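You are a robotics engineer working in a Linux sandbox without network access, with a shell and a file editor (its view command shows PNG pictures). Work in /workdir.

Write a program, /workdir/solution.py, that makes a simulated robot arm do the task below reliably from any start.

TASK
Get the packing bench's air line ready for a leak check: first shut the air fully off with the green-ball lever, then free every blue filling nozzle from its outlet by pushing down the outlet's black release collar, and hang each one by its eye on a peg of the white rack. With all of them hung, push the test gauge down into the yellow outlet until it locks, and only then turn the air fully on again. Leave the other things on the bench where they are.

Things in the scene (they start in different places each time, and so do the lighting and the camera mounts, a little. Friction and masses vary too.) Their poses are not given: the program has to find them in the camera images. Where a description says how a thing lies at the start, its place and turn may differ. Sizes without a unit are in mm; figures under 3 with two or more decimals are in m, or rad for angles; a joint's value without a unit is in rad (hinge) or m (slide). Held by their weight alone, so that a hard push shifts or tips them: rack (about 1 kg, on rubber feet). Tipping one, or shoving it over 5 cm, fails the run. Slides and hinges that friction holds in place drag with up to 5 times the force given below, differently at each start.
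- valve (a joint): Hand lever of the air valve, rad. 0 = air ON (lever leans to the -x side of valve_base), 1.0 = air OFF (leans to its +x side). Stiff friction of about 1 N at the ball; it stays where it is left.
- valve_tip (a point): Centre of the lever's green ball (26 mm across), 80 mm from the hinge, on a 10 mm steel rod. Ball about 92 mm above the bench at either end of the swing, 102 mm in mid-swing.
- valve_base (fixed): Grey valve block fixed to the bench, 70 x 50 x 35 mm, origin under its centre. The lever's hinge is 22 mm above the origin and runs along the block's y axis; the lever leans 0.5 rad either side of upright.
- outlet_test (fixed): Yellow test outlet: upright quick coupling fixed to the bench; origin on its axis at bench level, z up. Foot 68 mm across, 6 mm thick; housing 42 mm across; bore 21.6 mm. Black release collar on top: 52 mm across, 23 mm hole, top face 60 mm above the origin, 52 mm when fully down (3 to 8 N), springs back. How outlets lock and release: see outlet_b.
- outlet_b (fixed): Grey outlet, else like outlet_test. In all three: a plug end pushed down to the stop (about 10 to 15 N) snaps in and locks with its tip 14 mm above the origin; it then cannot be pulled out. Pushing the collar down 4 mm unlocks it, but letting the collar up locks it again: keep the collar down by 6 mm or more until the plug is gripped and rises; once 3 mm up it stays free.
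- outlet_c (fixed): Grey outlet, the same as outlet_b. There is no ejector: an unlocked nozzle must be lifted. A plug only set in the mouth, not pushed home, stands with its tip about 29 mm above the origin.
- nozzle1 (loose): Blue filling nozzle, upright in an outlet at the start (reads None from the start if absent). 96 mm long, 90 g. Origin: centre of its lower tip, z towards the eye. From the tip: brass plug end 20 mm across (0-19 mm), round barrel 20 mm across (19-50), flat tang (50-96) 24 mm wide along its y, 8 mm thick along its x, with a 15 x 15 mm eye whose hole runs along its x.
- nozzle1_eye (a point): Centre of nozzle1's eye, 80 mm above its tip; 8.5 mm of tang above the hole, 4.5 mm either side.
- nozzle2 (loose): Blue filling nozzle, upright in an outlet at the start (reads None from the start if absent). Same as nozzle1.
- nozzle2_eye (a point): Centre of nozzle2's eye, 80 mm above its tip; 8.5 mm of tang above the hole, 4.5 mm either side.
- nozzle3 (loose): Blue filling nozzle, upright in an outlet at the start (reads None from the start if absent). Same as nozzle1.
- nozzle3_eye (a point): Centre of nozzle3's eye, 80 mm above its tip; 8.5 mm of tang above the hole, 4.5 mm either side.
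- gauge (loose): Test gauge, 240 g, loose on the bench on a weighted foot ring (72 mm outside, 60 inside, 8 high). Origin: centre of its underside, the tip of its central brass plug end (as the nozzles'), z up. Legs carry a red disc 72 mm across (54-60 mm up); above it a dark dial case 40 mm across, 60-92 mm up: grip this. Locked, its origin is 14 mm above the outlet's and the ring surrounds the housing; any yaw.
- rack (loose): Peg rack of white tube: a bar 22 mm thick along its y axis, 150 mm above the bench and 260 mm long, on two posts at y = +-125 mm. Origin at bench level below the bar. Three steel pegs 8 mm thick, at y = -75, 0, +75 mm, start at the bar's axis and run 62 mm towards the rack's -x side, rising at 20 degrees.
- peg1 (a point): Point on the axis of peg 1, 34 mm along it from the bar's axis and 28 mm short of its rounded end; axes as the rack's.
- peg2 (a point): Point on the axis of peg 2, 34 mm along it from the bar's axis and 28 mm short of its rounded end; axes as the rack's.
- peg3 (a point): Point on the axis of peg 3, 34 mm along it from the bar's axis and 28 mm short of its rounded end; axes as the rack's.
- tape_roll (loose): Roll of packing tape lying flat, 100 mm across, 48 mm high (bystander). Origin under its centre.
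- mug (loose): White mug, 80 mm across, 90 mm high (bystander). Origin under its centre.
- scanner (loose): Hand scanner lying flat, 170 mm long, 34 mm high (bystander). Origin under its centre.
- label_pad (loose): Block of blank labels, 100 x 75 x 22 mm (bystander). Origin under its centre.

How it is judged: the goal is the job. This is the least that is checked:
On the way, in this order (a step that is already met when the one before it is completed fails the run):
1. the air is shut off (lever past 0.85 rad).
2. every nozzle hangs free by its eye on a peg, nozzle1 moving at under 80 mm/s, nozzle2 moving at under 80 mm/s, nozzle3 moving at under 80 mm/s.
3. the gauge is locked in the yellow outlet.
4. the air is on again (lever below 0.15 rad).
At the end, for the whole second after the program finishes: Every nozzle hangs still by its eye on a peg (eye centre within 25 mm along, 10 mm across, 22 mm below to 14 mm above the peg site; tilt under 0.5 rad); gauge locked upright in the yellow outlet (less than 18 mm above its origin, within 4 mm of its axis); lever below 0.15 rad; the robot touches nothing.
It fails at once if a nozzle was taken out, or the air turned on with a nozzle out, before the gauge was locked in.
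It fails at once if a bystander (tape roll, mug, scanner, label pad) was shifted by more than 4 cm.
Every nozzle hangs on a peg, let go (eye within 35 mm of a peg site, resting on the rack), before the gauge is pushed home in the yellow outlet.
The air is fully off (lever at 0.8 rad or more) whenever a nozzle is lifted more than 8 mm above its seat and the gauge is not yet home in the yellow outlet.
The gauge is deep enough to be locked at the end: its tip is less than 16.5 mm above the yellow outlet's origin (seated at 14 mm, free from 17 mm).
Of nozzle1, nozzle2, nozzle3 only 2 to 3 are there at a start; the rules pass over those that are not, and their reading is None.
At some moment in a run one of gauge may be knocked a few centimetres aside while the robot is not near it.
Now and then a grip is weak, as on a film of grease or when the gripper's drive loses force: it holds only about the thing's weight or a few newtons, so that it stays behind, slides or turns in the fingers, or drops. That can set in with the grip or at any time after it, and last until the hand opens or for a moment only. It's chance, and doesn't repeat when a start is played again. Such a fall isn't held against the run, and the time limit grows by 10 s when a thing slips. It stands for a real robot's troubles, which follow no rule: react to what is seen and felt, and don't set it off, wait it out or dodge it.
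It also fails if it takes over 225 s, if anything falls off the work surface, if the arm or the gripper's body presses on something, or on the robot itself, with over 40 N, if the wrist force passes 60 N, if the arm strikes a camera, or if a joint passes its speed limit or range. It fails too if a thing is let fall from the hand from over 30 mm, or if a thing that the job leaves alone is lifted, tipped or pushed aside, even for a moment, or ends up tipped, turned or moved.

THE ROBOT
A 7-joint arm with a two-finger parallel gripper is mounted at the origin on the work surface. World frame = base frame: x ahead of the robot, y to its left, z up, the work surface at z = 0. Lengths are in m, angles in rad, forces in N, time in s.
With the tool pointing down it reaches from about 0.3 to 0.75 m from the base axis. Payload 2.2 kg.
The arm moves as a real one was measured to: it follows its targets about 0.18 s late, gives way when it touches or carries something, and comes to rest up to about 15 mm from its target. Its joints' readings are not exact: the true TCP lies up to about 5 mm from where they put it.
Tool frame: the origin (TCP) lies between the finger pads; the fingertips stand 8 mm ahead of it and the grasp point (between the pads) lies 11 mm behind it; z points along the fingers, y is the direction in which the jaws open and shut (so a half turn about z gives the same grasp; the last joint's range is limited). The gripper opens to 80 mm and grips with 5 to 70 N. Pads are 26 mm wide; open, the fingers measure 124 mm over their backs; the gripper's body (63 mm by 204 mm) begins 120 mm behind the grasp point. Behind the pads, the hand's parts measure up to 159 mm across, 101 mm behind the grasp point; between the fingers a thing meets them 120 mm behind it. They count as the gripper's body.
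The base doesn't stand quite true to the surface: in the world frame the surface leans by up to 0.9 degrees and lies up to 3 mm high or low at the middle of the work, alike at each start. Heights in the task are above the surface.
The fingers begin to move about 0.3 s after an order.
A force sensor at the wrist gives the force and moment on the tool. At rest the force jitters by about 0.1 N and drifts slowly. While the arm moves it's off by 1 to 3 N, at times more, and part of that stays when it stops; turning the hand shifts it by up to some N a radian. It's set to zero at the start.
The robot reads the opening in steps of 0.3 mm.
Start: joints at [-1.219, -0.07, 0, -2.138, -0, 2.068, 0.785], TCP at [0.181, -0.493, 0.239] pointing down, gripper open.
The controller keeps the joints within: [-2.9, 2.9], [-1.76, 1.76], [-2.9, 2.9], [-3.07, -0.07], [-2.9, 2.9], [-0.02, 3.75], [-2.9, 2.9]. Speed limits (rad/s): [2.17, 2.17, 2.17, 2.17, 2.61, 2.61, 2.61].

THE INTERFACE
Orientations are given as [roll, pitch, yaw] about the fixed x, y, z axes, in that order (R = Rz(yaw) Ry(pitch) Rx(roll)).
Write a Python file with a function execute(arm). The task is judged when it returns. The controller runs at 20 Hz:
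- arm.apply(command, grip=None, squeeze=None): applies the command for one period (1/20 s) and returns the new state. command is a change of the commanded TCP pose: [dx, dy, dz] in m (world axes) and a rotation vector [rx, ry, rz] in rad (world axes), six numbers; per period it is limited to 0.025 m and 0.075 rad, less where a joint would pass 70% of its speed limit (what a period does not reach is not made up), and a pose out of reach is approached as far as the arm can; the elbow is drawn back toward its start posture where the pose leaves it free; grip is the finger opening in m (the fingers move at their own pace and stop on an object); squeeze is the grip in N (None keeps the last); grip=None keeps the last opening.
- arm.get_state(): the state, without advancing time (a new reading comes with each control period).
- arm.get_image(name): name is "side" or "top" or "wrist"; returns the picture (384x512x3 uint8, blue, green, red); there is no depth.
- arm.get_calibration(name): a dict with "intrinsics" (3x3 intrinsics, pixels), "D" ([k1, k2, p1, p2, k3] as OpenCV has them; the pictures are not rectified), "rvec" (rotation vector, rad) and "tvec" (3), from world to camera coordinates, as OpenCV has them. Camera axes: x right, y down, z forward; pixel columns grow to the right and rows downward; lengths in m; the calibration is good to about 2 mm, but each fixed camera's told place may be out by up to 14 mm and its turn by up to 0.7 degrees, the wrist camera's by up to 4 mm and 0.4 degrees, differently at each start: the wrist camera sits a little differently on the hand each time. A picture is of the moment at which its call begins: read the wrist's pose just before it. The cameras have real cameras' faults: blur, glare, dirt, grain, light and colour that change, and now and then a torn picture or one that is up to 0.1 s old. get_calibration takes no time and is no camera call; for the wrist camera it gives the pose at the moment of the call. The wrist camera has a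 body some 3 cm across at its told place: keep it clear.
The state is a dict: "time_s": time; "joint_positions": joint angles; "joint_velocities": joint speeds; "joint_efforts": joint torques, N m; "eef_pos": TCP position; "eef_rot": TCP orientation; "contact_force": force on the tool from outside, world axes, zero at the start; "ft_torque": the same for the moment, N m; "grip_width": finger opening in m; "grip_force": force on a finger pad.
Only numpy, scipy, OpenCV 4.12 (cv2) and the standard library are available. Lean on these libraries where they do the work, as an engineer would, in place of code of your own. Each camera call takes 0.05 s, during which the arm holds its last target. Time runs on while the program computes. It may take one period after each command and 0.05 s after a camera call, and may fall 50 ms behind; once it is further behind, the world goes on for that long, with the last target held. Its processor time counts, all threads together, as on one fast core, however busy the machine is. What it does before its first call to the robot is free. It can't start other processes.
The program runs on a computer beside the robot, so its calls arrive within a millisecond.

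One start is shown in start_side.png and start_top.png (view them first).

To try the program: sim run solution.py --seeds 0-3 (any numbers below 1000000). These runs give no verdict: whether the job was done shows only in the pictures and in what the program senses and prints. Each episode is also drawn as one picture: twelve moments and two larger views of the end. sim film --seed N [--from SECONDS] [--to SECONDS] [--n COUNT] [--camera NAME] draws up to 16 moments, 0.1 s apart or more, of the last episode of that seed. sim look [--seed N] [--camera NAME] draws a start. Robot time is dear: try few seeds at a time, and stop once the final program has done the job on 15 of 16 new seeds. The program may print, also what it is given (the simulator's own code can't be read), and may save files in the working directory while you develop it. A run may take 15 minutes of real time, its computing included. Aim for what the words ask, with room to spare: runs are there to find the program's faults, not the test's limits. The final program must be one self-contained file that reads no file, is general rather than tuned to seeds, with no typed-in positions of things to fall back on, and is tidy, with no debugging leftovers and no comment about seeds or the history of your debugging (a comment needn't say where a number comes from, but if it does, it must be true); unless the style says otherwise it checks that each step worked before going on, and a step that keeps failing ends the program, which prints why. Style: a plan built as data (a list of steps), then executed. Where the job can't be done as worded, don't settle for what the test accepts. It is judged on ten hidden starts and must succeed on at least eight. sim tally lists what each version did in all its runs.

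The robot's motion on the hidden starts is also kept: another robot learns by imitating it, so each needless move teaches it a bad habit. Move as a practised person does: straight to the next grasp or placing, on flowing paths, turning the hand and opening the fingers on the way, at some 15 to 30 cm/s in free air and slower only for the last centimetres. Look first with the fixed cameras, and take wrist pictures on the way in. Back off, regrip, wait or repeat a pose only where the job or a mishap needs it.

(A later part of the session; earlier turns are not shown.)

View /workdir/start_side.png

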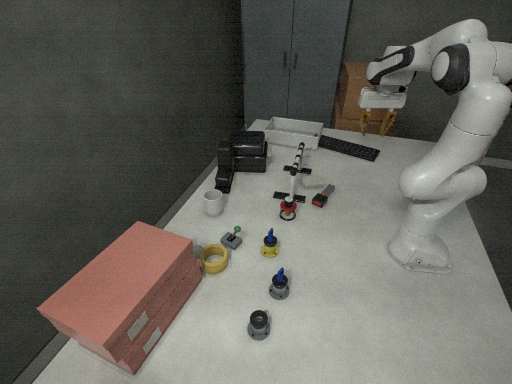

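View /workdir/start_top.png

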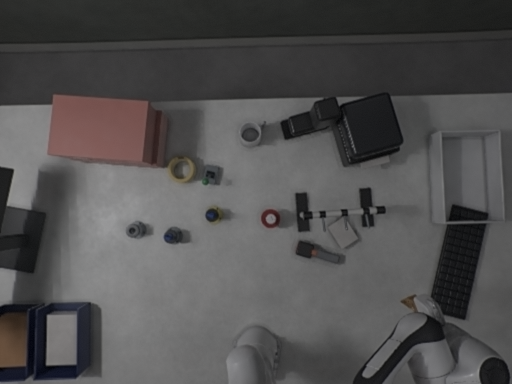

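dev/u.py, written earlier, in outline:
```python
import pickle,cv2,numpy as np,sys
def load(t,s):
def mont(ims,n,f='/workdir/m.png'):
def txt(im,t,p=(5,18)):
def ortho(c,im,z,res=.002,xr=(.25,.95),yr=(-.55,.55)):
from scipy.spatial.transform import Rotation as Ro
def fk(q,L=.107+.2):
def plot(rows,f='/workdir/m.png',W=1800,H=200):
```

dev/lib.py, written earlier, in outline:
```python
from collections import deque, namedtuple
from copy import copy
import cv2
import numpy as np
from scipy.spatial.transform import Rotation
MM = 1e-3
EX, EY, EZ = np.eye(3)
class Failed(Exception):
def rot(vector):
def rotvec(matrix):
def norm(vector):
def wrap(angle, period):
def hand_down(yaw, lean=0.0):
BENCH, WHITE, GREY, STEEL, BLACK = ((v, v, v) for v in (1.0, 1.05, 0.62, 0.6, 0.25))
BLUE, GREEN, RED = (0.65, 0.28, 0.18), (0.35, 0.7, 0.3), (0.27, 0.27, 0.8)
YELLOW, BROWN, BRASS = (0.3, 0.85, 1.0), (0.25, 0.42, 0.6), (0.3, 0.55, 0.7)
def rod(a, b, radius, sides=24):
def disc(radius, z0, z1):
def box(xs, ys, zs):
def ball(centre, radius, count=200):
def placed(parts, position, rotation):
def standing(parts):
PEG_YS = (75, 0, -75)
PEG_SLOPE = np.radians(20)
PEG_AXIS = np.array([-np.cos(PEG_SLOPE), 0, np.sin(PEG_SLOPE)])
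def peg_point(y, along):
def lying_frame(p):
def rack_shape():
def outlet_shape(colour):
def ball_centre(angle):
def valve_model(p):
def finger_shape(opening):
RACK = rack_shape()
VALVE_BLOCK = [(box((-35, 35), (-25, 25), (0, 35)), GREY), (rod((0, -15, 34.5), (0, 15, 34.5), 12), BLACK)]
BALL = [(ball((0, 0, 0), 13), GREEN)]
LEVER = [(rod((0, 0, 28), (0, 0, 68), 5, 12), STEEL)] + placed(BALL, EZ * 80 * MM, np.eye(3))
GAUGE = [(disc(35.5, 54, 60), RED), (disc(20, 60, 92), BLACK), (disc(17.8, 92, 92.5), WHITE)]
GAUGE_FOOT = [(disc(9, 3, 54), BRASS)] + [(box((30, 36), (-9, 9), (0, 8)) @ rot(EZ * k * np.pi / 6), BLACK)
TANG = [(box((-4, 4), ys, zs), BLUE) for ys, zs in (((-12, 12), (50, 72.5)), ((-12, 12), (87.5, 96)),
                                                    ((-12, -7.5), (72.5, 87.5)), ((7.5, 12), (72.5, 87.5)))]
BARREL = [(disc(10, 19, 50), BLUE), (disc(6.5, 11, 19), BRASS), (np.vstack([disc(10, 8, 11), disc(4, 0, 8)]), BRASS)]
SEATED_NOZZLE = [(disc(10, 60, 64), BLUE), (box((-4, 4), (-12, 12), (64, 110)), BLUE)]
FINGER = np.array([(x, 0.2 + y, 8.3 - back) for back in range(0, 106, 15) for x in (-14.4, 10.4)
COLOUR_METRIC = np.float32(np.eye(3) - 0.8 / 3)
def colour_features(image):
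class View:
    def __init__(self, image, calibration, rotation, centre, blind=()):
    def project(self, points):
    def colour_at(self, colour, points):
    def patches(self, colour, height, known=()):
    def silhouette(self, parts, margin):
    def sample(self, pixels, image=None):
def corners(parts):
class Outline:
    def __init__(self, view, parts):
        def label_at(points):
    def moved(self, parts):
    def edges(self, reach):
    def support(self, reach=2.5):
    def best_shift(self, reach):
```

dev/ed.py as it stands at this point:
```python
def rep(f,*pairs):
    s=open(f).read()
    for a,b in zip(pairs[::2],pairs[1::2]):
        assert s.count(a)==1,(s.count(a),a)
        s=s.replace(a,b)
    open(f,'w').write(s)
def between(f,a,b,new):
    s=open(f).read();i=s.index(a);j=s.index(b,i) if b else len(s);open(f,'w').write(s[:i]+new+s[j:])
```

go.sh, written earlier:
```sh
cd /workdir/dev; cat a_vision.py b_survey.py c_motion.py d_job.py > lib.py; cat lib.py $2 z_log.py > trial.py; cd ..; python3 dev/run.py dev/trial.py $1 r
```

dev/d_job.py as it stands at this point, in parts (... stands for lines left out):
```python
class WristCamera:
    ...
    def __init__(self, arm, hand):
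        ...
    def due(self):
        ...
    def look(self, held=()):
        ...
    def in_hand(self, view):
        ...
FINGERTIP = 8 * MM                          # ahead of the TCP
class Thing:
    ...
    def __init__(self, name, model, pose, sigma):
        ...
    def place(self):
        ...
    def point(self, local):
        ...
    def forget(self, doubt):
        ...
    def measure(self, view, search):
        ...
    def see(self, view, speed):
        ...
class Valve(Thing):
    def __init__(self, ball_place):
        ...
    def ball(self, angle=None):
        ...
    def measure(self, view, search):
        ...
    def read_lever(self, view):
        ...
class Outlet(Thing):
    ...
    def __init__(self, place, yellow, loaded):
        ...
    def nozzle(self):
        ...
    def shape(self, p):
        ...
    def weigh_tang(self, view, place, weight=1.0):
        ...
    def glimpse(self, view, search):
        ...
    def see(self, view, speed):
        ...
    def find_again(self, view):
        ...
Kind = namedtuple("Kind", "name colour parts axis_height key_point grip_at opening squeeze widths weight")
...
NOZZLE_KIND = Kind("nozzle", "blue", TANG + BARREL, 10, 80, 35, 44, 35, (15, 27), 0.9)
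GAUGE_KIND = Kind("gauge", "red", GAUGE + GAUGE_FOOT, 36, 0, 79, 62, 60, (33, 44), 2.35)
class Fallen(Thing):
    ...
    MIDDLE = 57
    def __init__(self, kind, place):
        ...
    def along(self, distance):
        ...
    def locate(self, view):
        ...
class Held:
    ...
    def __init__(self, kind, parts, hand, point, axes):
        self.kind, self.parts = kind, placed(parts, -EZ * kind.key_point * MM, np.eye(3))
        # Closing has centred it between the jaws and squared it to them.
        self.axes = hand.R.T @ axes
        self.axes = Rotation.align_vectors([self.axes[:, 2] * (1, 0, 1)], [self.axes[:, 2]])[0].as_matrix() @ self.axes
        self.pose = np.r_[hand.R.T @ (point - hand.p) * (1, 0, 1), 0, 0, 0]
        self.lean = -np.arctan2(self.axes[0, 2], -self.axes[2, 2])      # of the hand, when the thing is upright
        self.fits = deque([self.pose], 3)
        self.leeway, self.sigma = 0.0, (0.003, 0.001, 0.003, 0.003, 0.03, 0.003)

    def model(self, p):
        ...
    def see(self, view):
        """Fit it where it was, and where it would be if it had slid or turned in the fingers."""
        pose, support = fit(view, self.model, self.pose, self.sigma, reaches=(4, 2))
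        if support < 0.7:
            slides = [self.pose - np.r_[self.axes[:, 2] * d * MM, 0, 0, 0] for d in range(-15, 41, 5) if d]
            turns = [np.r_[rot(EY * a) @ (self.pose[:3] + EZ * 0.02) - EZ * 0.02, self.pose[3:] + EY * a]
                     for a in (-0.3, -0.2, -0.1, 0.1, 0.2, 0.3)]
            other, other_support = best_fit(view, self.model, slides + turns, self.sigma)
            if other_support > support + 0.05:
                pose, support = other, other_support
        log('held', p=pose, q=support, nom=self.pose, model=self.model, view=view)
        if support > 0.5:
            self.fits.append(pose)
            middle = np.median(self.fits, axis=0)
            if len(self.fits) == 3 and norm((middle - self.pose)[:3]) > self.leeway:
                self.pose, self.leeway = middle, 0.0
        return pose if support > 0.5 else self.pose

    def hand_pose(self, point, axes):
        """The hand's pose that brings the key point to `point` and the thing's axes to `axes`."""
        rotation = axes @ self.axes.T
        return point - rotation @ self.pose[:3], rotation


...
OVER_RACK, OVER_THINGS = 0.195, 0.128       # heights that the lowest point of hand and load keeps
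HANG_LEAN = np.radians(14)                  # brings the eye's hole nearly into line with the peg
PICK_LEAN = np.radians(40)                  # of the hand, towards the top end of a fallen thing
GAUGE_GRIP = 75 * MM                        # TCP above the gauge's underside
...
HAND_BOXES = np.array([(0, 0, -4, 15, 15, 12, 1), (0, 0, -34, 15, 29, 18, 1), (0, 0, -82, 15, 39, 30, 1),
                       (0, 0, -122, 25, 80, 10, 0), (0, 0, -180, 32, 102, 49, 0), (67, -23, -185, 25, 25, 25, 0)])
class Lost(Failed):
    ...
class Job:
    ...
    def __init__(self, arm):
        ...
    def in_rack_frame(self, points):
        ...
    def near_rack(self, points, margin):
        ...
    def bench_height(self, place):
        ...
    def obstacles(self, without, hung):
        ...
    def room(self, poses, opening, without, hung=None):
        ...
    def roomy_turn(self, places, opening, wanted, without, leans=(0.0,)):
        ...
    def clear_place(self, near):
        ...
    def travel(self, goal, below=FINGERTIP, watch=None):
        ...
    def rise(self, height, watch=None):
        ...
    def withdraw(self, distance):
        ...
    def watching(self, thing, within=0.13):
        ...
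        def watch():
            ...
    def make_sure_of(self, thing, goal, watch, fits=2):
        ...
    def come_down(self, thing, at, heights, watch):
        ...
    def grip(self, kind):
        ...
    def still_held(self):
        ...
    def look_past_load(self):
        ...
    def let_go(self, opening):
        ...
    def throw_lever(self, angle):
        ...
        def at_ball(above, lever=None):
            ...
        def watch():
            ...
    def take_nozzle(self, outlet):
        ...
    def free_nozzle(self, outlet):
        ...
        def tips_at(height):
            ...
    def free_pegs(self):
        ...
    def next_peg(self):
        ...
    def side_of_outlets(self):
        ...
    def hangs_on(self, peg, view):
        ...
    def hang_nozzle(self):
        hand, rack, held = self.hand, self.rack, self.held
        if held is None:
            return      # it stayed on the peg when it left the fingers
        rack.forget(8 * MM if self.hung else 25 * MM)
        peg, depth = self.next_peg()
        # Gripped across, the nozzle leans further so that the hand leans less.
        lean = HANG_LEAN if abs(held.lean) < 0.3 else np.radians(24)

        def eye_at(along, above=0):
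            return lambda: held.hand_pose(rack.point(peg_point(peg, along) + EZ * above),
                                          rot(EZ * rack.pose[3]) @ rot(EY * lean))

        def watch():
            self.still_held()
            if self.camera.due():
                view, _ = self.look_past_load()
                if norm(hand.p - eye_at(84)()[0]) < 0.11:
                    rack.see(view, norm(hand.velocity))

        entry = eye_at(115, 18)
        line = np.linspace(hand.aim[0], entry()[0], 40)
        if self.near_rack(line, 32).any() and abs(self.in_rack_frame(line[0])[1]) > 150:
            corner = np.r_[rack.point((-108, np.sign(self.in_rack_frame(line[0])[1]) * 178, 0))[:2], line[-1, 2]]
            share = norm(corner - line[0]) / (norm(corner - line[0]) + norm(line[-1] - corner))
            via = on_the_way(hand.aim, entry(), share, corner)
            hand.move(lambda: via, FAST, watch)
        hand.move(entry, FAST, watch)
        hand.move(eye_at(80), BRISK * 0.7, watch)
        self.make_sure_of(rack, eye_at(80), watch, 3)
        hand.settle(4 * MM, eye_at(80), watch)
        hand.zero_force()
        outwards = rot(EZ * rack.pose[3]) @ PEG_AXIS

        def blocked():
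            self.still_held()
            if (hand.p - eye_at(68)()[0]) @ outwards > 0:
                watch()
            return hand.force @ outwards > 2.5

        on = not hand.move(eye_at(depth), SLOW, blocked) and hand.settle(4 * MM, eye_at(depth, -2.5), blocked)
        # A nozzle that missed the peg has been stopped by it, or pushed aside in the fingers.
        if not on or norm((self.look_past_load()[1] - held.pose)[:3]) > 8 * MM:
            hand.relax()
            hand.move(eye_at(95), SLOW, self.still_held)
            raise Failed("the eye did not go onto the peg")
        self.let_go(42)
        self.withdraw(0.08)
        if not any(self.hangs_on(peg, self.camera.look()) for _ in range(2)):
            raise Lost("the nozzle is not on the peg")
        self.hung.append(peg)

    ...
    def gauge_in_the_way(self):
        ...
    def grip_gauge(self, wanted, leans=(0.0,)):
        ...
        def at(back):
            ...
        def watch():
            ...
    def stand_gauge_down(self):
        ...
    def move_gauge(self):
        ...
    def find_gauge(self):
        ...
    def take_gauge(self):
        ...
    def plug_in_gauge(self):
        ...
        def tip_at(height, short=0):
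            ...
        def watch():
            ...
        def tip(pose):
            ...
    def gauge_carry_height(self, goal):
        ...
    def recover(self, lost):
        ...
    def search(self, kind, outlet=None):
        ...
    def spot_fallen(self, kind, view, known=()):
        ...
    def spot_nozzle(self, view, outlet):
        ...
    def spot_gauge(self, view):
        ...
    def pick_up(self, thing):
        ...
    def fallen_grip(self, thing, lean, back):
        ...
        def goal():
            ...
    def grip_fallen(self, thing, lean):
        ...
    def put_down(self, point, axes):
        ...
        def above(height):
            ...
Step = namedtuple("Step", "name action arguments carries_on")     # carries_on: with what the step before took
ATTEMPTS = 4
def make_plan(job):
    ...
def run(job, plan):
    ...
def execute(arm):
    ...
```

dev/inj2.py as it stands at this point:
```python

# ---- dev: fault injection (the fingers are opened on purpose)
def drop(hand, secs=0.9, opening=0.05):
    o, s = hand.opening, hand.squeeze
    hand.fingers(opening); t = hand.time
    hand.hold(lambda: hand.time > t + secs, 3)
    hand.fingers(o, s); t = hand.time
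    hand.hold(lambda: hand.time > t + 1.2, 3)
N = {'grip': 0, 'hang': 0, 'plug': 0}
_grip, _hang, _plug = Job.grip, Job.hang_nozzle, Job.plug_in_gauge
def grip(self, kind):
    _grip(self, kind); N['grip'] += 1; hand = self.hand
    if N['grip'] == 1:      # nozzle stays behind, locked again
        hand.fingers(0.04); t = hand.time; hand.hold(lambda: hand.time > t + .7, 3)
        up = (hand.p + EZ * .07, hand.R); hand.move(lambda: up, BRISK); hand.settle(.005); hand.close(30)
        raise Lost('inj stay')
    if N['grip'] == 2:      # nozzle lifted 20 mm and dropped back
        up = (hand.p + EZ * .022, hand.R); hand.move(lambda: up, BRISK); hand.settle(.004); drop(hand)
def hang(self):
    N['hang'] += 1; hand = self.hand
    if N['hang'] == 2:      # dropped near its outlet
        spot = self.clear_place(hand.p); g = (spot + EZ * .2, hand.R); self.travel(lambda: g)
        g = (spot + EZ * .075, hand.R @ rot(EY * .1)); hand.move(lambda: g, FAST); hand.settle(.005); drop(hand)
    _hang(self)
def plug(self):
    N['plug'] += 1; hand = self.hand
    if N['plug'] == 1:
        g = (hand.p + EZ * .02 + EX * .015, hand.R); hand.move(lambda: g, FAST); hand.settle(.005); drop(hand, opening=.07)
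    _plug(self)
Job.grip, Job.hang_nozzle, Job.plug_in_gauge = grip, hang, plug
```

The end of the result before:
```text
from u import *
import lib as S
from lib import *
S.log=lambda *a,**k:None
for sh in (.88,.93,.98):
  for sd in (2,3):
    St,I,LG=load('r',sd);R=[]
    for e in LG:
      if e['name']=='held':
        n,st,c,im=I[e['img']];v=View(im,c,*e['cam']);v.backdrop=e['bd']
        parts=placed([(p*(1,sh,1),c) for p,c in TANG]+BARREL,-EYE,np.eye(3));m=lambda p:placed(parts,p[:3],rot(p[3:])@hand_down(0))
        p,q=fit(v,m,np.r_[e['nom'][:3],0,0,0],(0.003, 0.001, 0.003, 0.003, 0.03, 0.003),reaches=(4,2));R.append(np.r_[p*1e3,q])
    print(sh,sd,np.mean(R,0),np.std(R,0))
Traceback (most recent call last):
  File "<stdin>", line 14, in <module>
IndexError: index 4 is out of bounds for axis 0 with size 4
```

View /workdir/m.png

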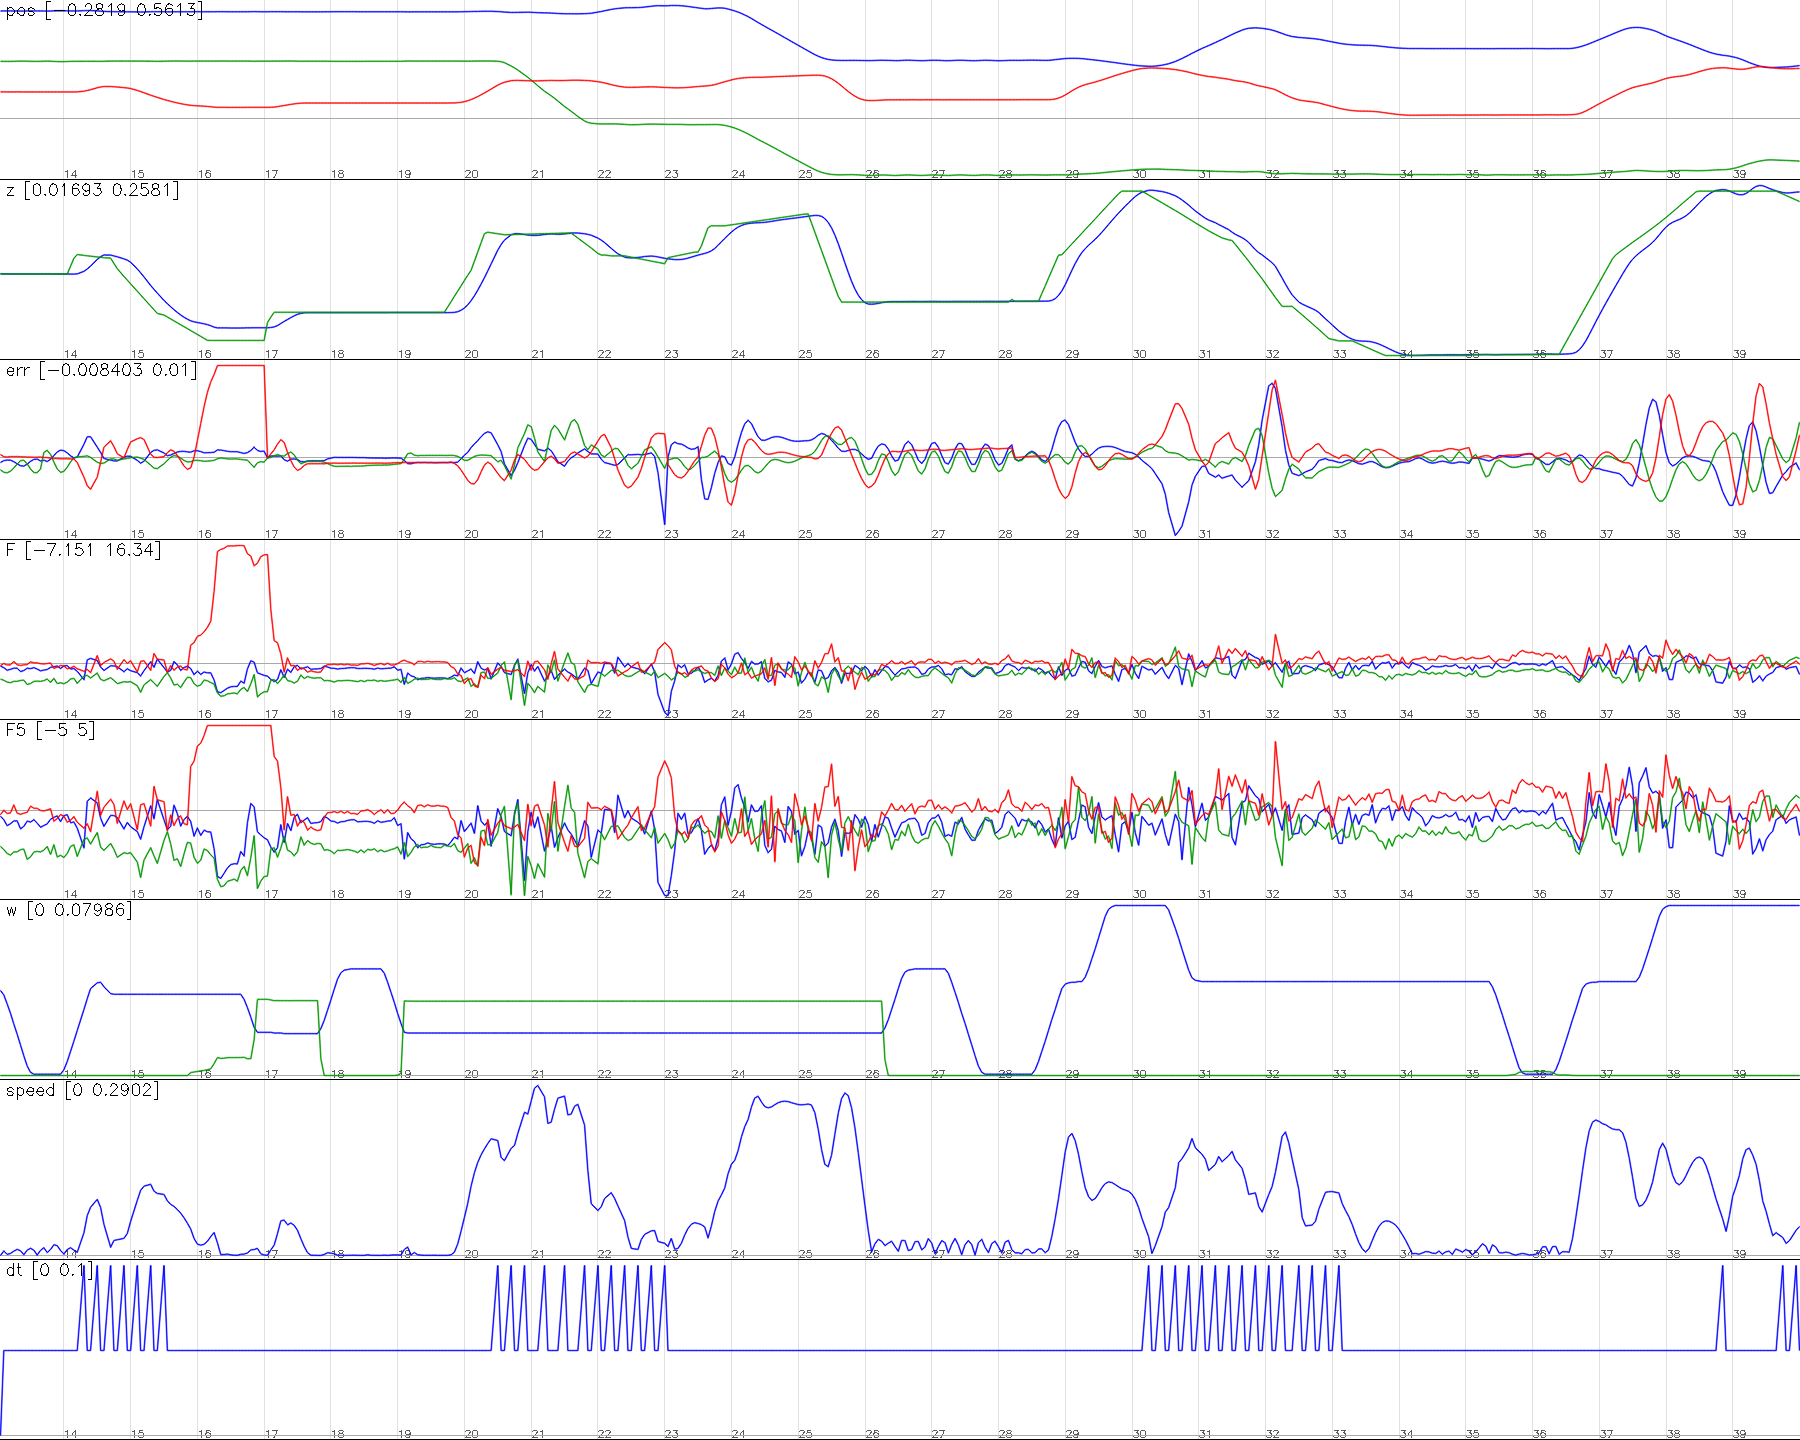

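```bash
cd /workdir/dev; cat > t_h2.py <<'E'
from u import *
import lib as S
np.set_printoptions(precision=1)
ims=[]
for sd in sys.argv[1:]:
    St,I,LG=load('r',sd);cur=[];out=[]
    for e in LG:
        if e['name']=='pressed': cur=[];out.append(cur)
        if e['name']=='gauge': cur=[]
        if e['name']=='held': cur.append(e)
    for c in out:
        if not c: continue
        P=np.array([e['p'] for e in c])*1e3
        print(sd,'nom',c[0]['nom'][:3]*1e3,'fit',np.median(P,0),'sd',P.std(0)[[0,2,4]],'q %.2f'%np.median([e['q'] for e in c]),'w %.1f'%(I[c[2]['img']][1]['grip_width']*1e3))
        e=c[2];n,st,cc,im=I[e['img']];v=S.View(im,cc,*e['cam']);v.backdrop=e['bd'];ims.append(overlay(S,v,e['parts'],size=380))
    print(e['cam'][1]*1e3,cc['intrinsics'][0,0])
mont(ims,5)
E
python3 t_h2.py 4 7 14 19 20
```

View /workdir/m.png

```text
4 nom [ -0.2   0.  -34. ] fit [ -1.1  -0.2 -34.    0.1  -3.9   0.3] sd [0.3 0.5 3. ] q 0.81 w 21.8
4 nom [ -0.1  -0.  -34. ] fit [  0.1  -0.2 -34.9   1.1  -3.5   0. ] sd [0.2 0.4 2.4] q 0.85 w 21.8
4 nom [  0.1   0.  -34. ] fit [ -1.1  -0.  -33.6  -0.3   2.9   0.3] sd [0.2 0.4 2.4] q 0.85 w 21.8
[  65.5  -23.6 -180. ] 349.09866666666665
7 nom [ -0.1   0.  -34. ] fit [ -1.5  -0.3 -34.5   0.3   1.4   0. ] sd [0.1 0.2 1. ] q 0.96 w 21.8
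7 nom [  3.1   0.  -34. ] fit [  2.4   0.1 -32.7  -0.2  -4.6   0.3] sd [0.1 0.3 1.8] q 0.96 w 21.8
[  65.9  -23.5 -177.1] 349.09866666666665
14 nom [ -1.1   0.  -34. ] fit [ -1.4   0.1 -33.6  -0.1  -5.    0.3] sd [0.2 0.4 2.2] q 0.83 w 21.8
14 nom [ -1.5  -0.  -34. ] fit [ -2.   -0.4 -34.4   0.2  11.6   0.2] sd [0.2 0.4 3.6] q 0.74 w 21.5
[  68.1  -25.4 -177.3] 349.09866666666665
19 nom [  0.2   0.  -34. ] fit [ -0.5  -0.1 -36.7   0.8 -10.8  -0.2] sd [0.3 0.7 4. ] q 0.78 w 21.5
19 nom [ -0.2   0.  -34. ] fit [ -2.   -0.2 -35.7  -0.    7.3   0.1] sd [0.4 0.9 5.3] q 0.87 w 21.8
[  67.7  -21.6 -178.3] 349.09866666666665
20 nom [ -0.  -0. -34.] fit [  0.2   0.  -17.3  -1.4 -30.2  -0.3] sd [0.2 0.2 2.8] q 0.58 w 20.0
[  66.8  -24.4 -177. ] 349.09866666666665
```

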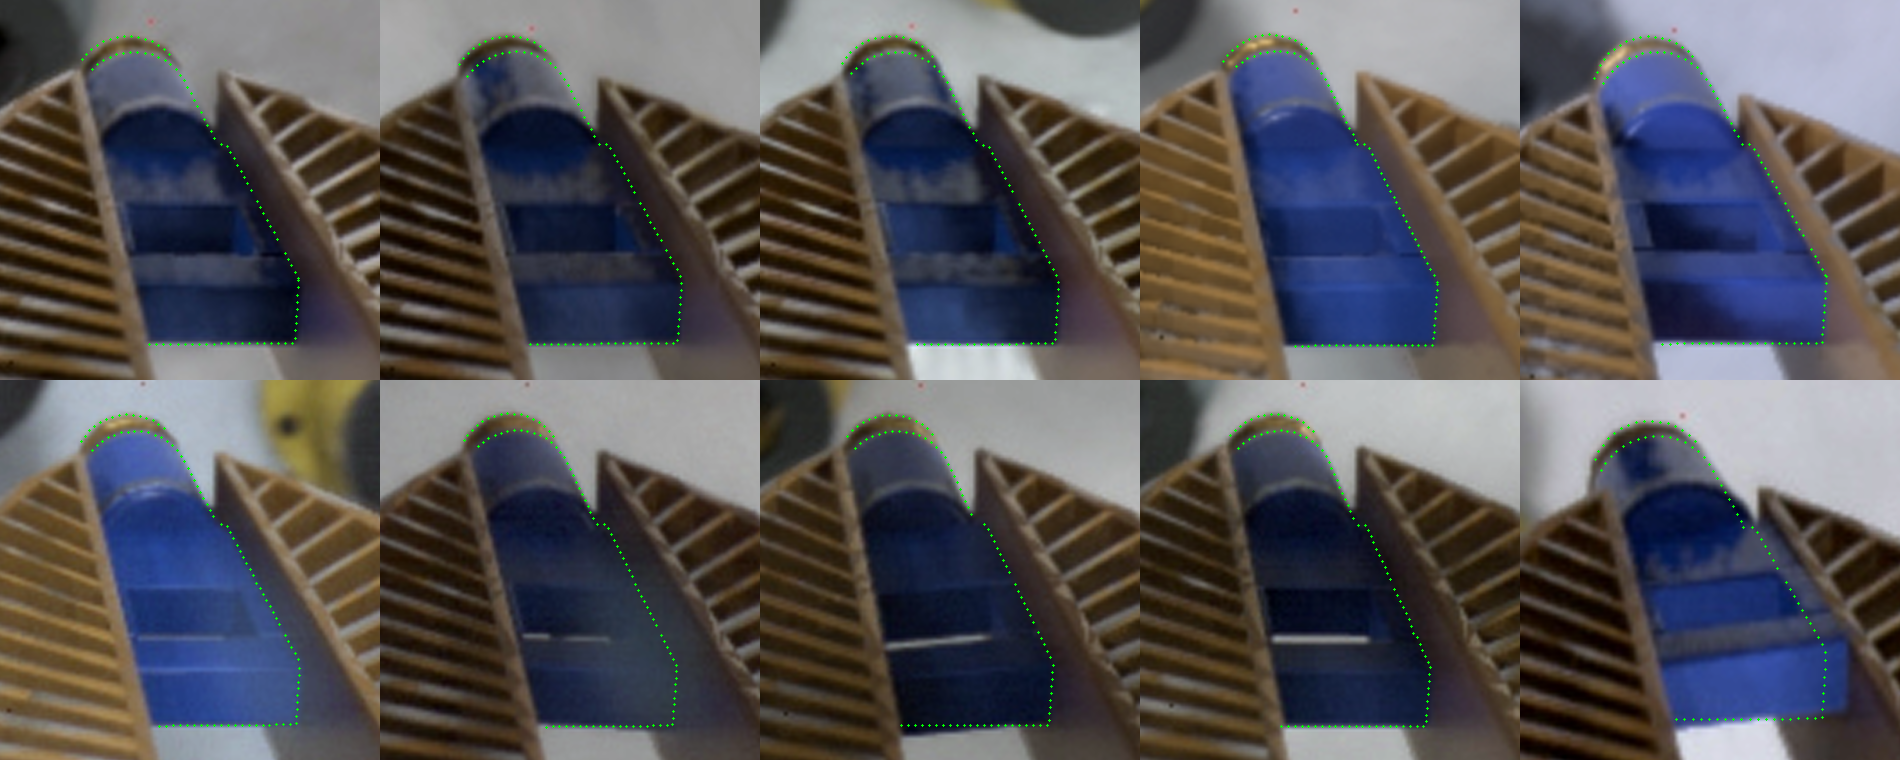

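```bash
cd /workdir/dev; cat > t_h3.py <<'E'
from u import *
import lib as S
from lib import *
np.set_printoptions(precision=1)
St,I,LG=load('r',20);ims=[]
print([ (round(s['time_s'],1),round(s['eef_pos'][2]*1e3,1)) for s in St if 16.5<s['time_s']<19.6][::8])
H=[e for e in LG if e['name']=='held']
for sh in (.88,1.):
  parts=placed([(p*(1,sh,1),c) for p,c in TANG]+BARREL,-EZ*.08,np.eye(3));m=lambda p:placed(parts,p[:3],rot(p[3:])@hand_down(0))
  for z in (-27,-22,-17,-12,-7):
    R=[]
    for e in H[1:8]:
        n,st,c,im=I[e['img']];v=View(im,c,*e['cam']);v.backdrop=e['bd']
        p,q=fit(v,m,np.r_[0,0,z*MM,0,0,0],(0.003, 0.002, 0.003, 0.02, 0.03, 0.08),reaches=(6,4,2));R.append(np.r_[p*1e3,q*100])
    print(sh,z,np.median(R,0));ims.append(overlay(S,v,m(p),size=380))
mont(ims,5)
E
python3 t_h3.py
```

View /workdir/m.png

```text
[(16.5, np.float64(55.9)), (16.9, np.float64(56.2)), (17.3, np.float64(67.9)), (17.7, np.float64(77.6)), (18.1, np.float64(77.6)), (18.5, np.float64(77.6)), (18.9, np.float64(77.7)), (19.3, np.float64(77.7))]
0.88 -27 [  1.1  -0.2 -27.    7.2  -8.9  10.6  50.9]
0.88 -22 [  2.5   1.2 -22.6  24.  -41.5 -97.8  85.9]
0.88 -17 [  -0.    -0.1  -17.2    5.   -16.4 -113.    65.2]
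0.88 -12 [  -1.8    0.6  -13.7    3.2   -0.9 -108.    62.5]
0.88 -7 [   0.7    0.1   -4.7  -14.4  -60.5 -108.7   62. ]
1.0 -27 [  1.5   0.8 -28.3  23.2  -9.  -11.3  54.8]
1.0 -22 [   1.9    0.2  -21.8    7.3  -36.6 -108.7   85.6]
1.0 -17 [   0.6    1.   -18.7   13.8  -24.4 -105.2   83.8]
1.0 -12 [  -0.9    1.8  -15.4   20.7   -8.6 -102.    79.7]
1.0 -7 [  1.1   0.7  -5.7   3.2 -59.5 -29.1  60.3]
```

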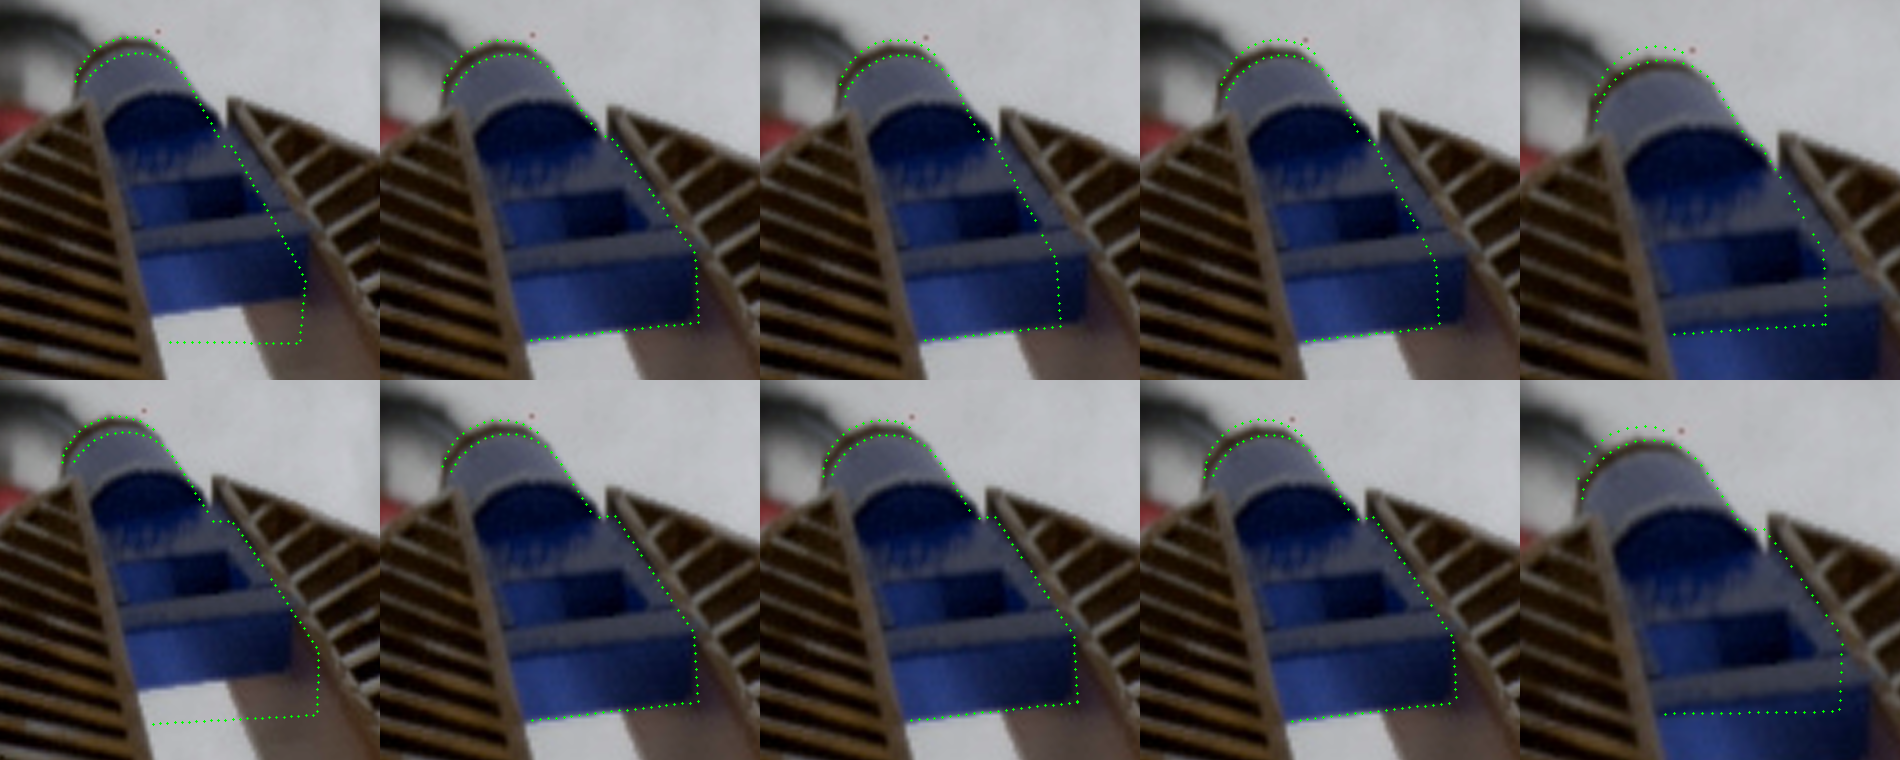

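```bash
cd /workdir/dev; python3 - <<'E'
from ed import *
f='d_job.py'
rep(f,'self.leeway, self.sigma = 0.0, (0.003, 0.001, 0.003, 0.003, 0.03, 0.003)','self.leeway, self.sigma = 0.0, (0.003, 0.001, 0.003, 0.005, 0.03, 0.04)\n        self.misses = 0',
'''        rotation = axes @ self.axes.T
''','''        turned = self.pose[4] if abs(self.pose[4]) > 0.08 else 0.0
        rotation = axes @ (rot(EY * turned) @ self.axes).T
''',
'''            if len(self.fits) == 3 and norm((middle - self.pose)[:3]) > self.leeway:''',
'''            if len(self.fits) == 3 and norm((middle - self.pose) * (1, 1, 1, 0, 0.03, 0)) > self.leeway:''',
'''        def eye_at(along, above=0):
            return lambda: held.hand_pose(rack.point(peg_point(peg, along) + EZ * above),''',
'''        # The camera tells a slide in the fingers only roughly, so after a miss the eye goes higher or lower.
        shift = (0, -6, 6, -11)[held.misses % 4]

        def eye_at(along, above=0):
            return lambda: held.hand_pose(rack.point(peg_point(peg, along) + EZ * (above + shift)),''',
'''        hand.move(entry, FAST, watch)
''','''        if not held.misses:
            hand.move(entry, FAST, watch)
''',
'''            hand.move(eye_at(95), SLOW, self.still_held)
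''','''            held.misses += 1
            hand.move(eye_at(84), SLOW, self.still_held)
''')
rep('inj2.py','''    if N['grip'] == 2:      # nozzle lifted 20 mm and dropped back
        up = (hand.p + EZ * .022, hand.R); hand.move(lambda: up, BRISK); hand.settle(.004); drop(hand)''',
'''    if N['grip'] == 2:      # nozzle lifted and dropped back
        up = (hand.p + EZ * .03, hand.R); hand.move(lambda: up, BRISK); hand.settle(.004)
        hand.fingers(0.04); t = hand.time; hand.hold(lambda: hand.time > t + .7, 3)
        up = (hand.p + EZ * .06, hand.R); hand.move(lambda: up, BRISK); hand.settle(.005); hand.close(30)
        raise Lost('inj raised')
    if N['grip'] == 3:      # slid
        up = (hand.p + EZ * .018, hand.R); hand.move(lambda: up, BRISK); hand.settle(.004); drop(hand); N['fix'] = 1''',
'''    if N['hang'] == 2: ''','''    if N.pop('fix', 0): self.touched[-1][2] -= .018
    if len(self.hung) == 1 and not N.get('d'):
        N['d'] = 1 ''')
E
bash go.sh 20 inj2.py
```

```text
seed 20: ran (72.32 s, 0.27 s of it while the program computed)
  peaks (forces smoothed over 0.04 s; joint_speed as a share of its limit): {'wrist_N': 26.14, 'joint_speed': 0.52}
  printed:
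      0.0 s  shut the air off
      6.9 s  take the nozzle of the grey outlet
     13.7 s    failed: inj stay
     14.3 s  take the nozzle of the grey outlet
     19.6 s    failed: inj raised
     20.1 s  take the nozzle of the grey outlet
     26.2 s  hang the nozzle
     29.0 s    failed: the eye did not go onto the peg
     29.0 s  hang the nozzle
     30.3 s    failed: the eye did not go onto the peg
     30.3 s  hang the nozzle
     31.8 s    failed: the eye did not go onto the peg
     31.8 s  hang the nozzle
     34.2 s  take the nozzle of the yellow outlet
     38.5 s  hang the nozzle
     42.5 s    failed: the nozzle slipped out of the fingers
     43.3 s  take the nozzle of the yellow outlet
     61.8 s  hang the nozzle
     66.7 s    failed: the eye did not go onto the peg
     66.7 s  hang the nozzle
     68.7 s    failed: the eye did not go onto the peg
     68.7 s  hang the nozzle
     70.9 s    failed: the eye did not go onto the peg
    stopped: 'hang the nozzle' failed 4 times; the last time, the eye did not go onto the peg
    ID 8f05bb5f
seed 20 drawn, picture: /workdir/pics/film_48_20.png
1 run
```

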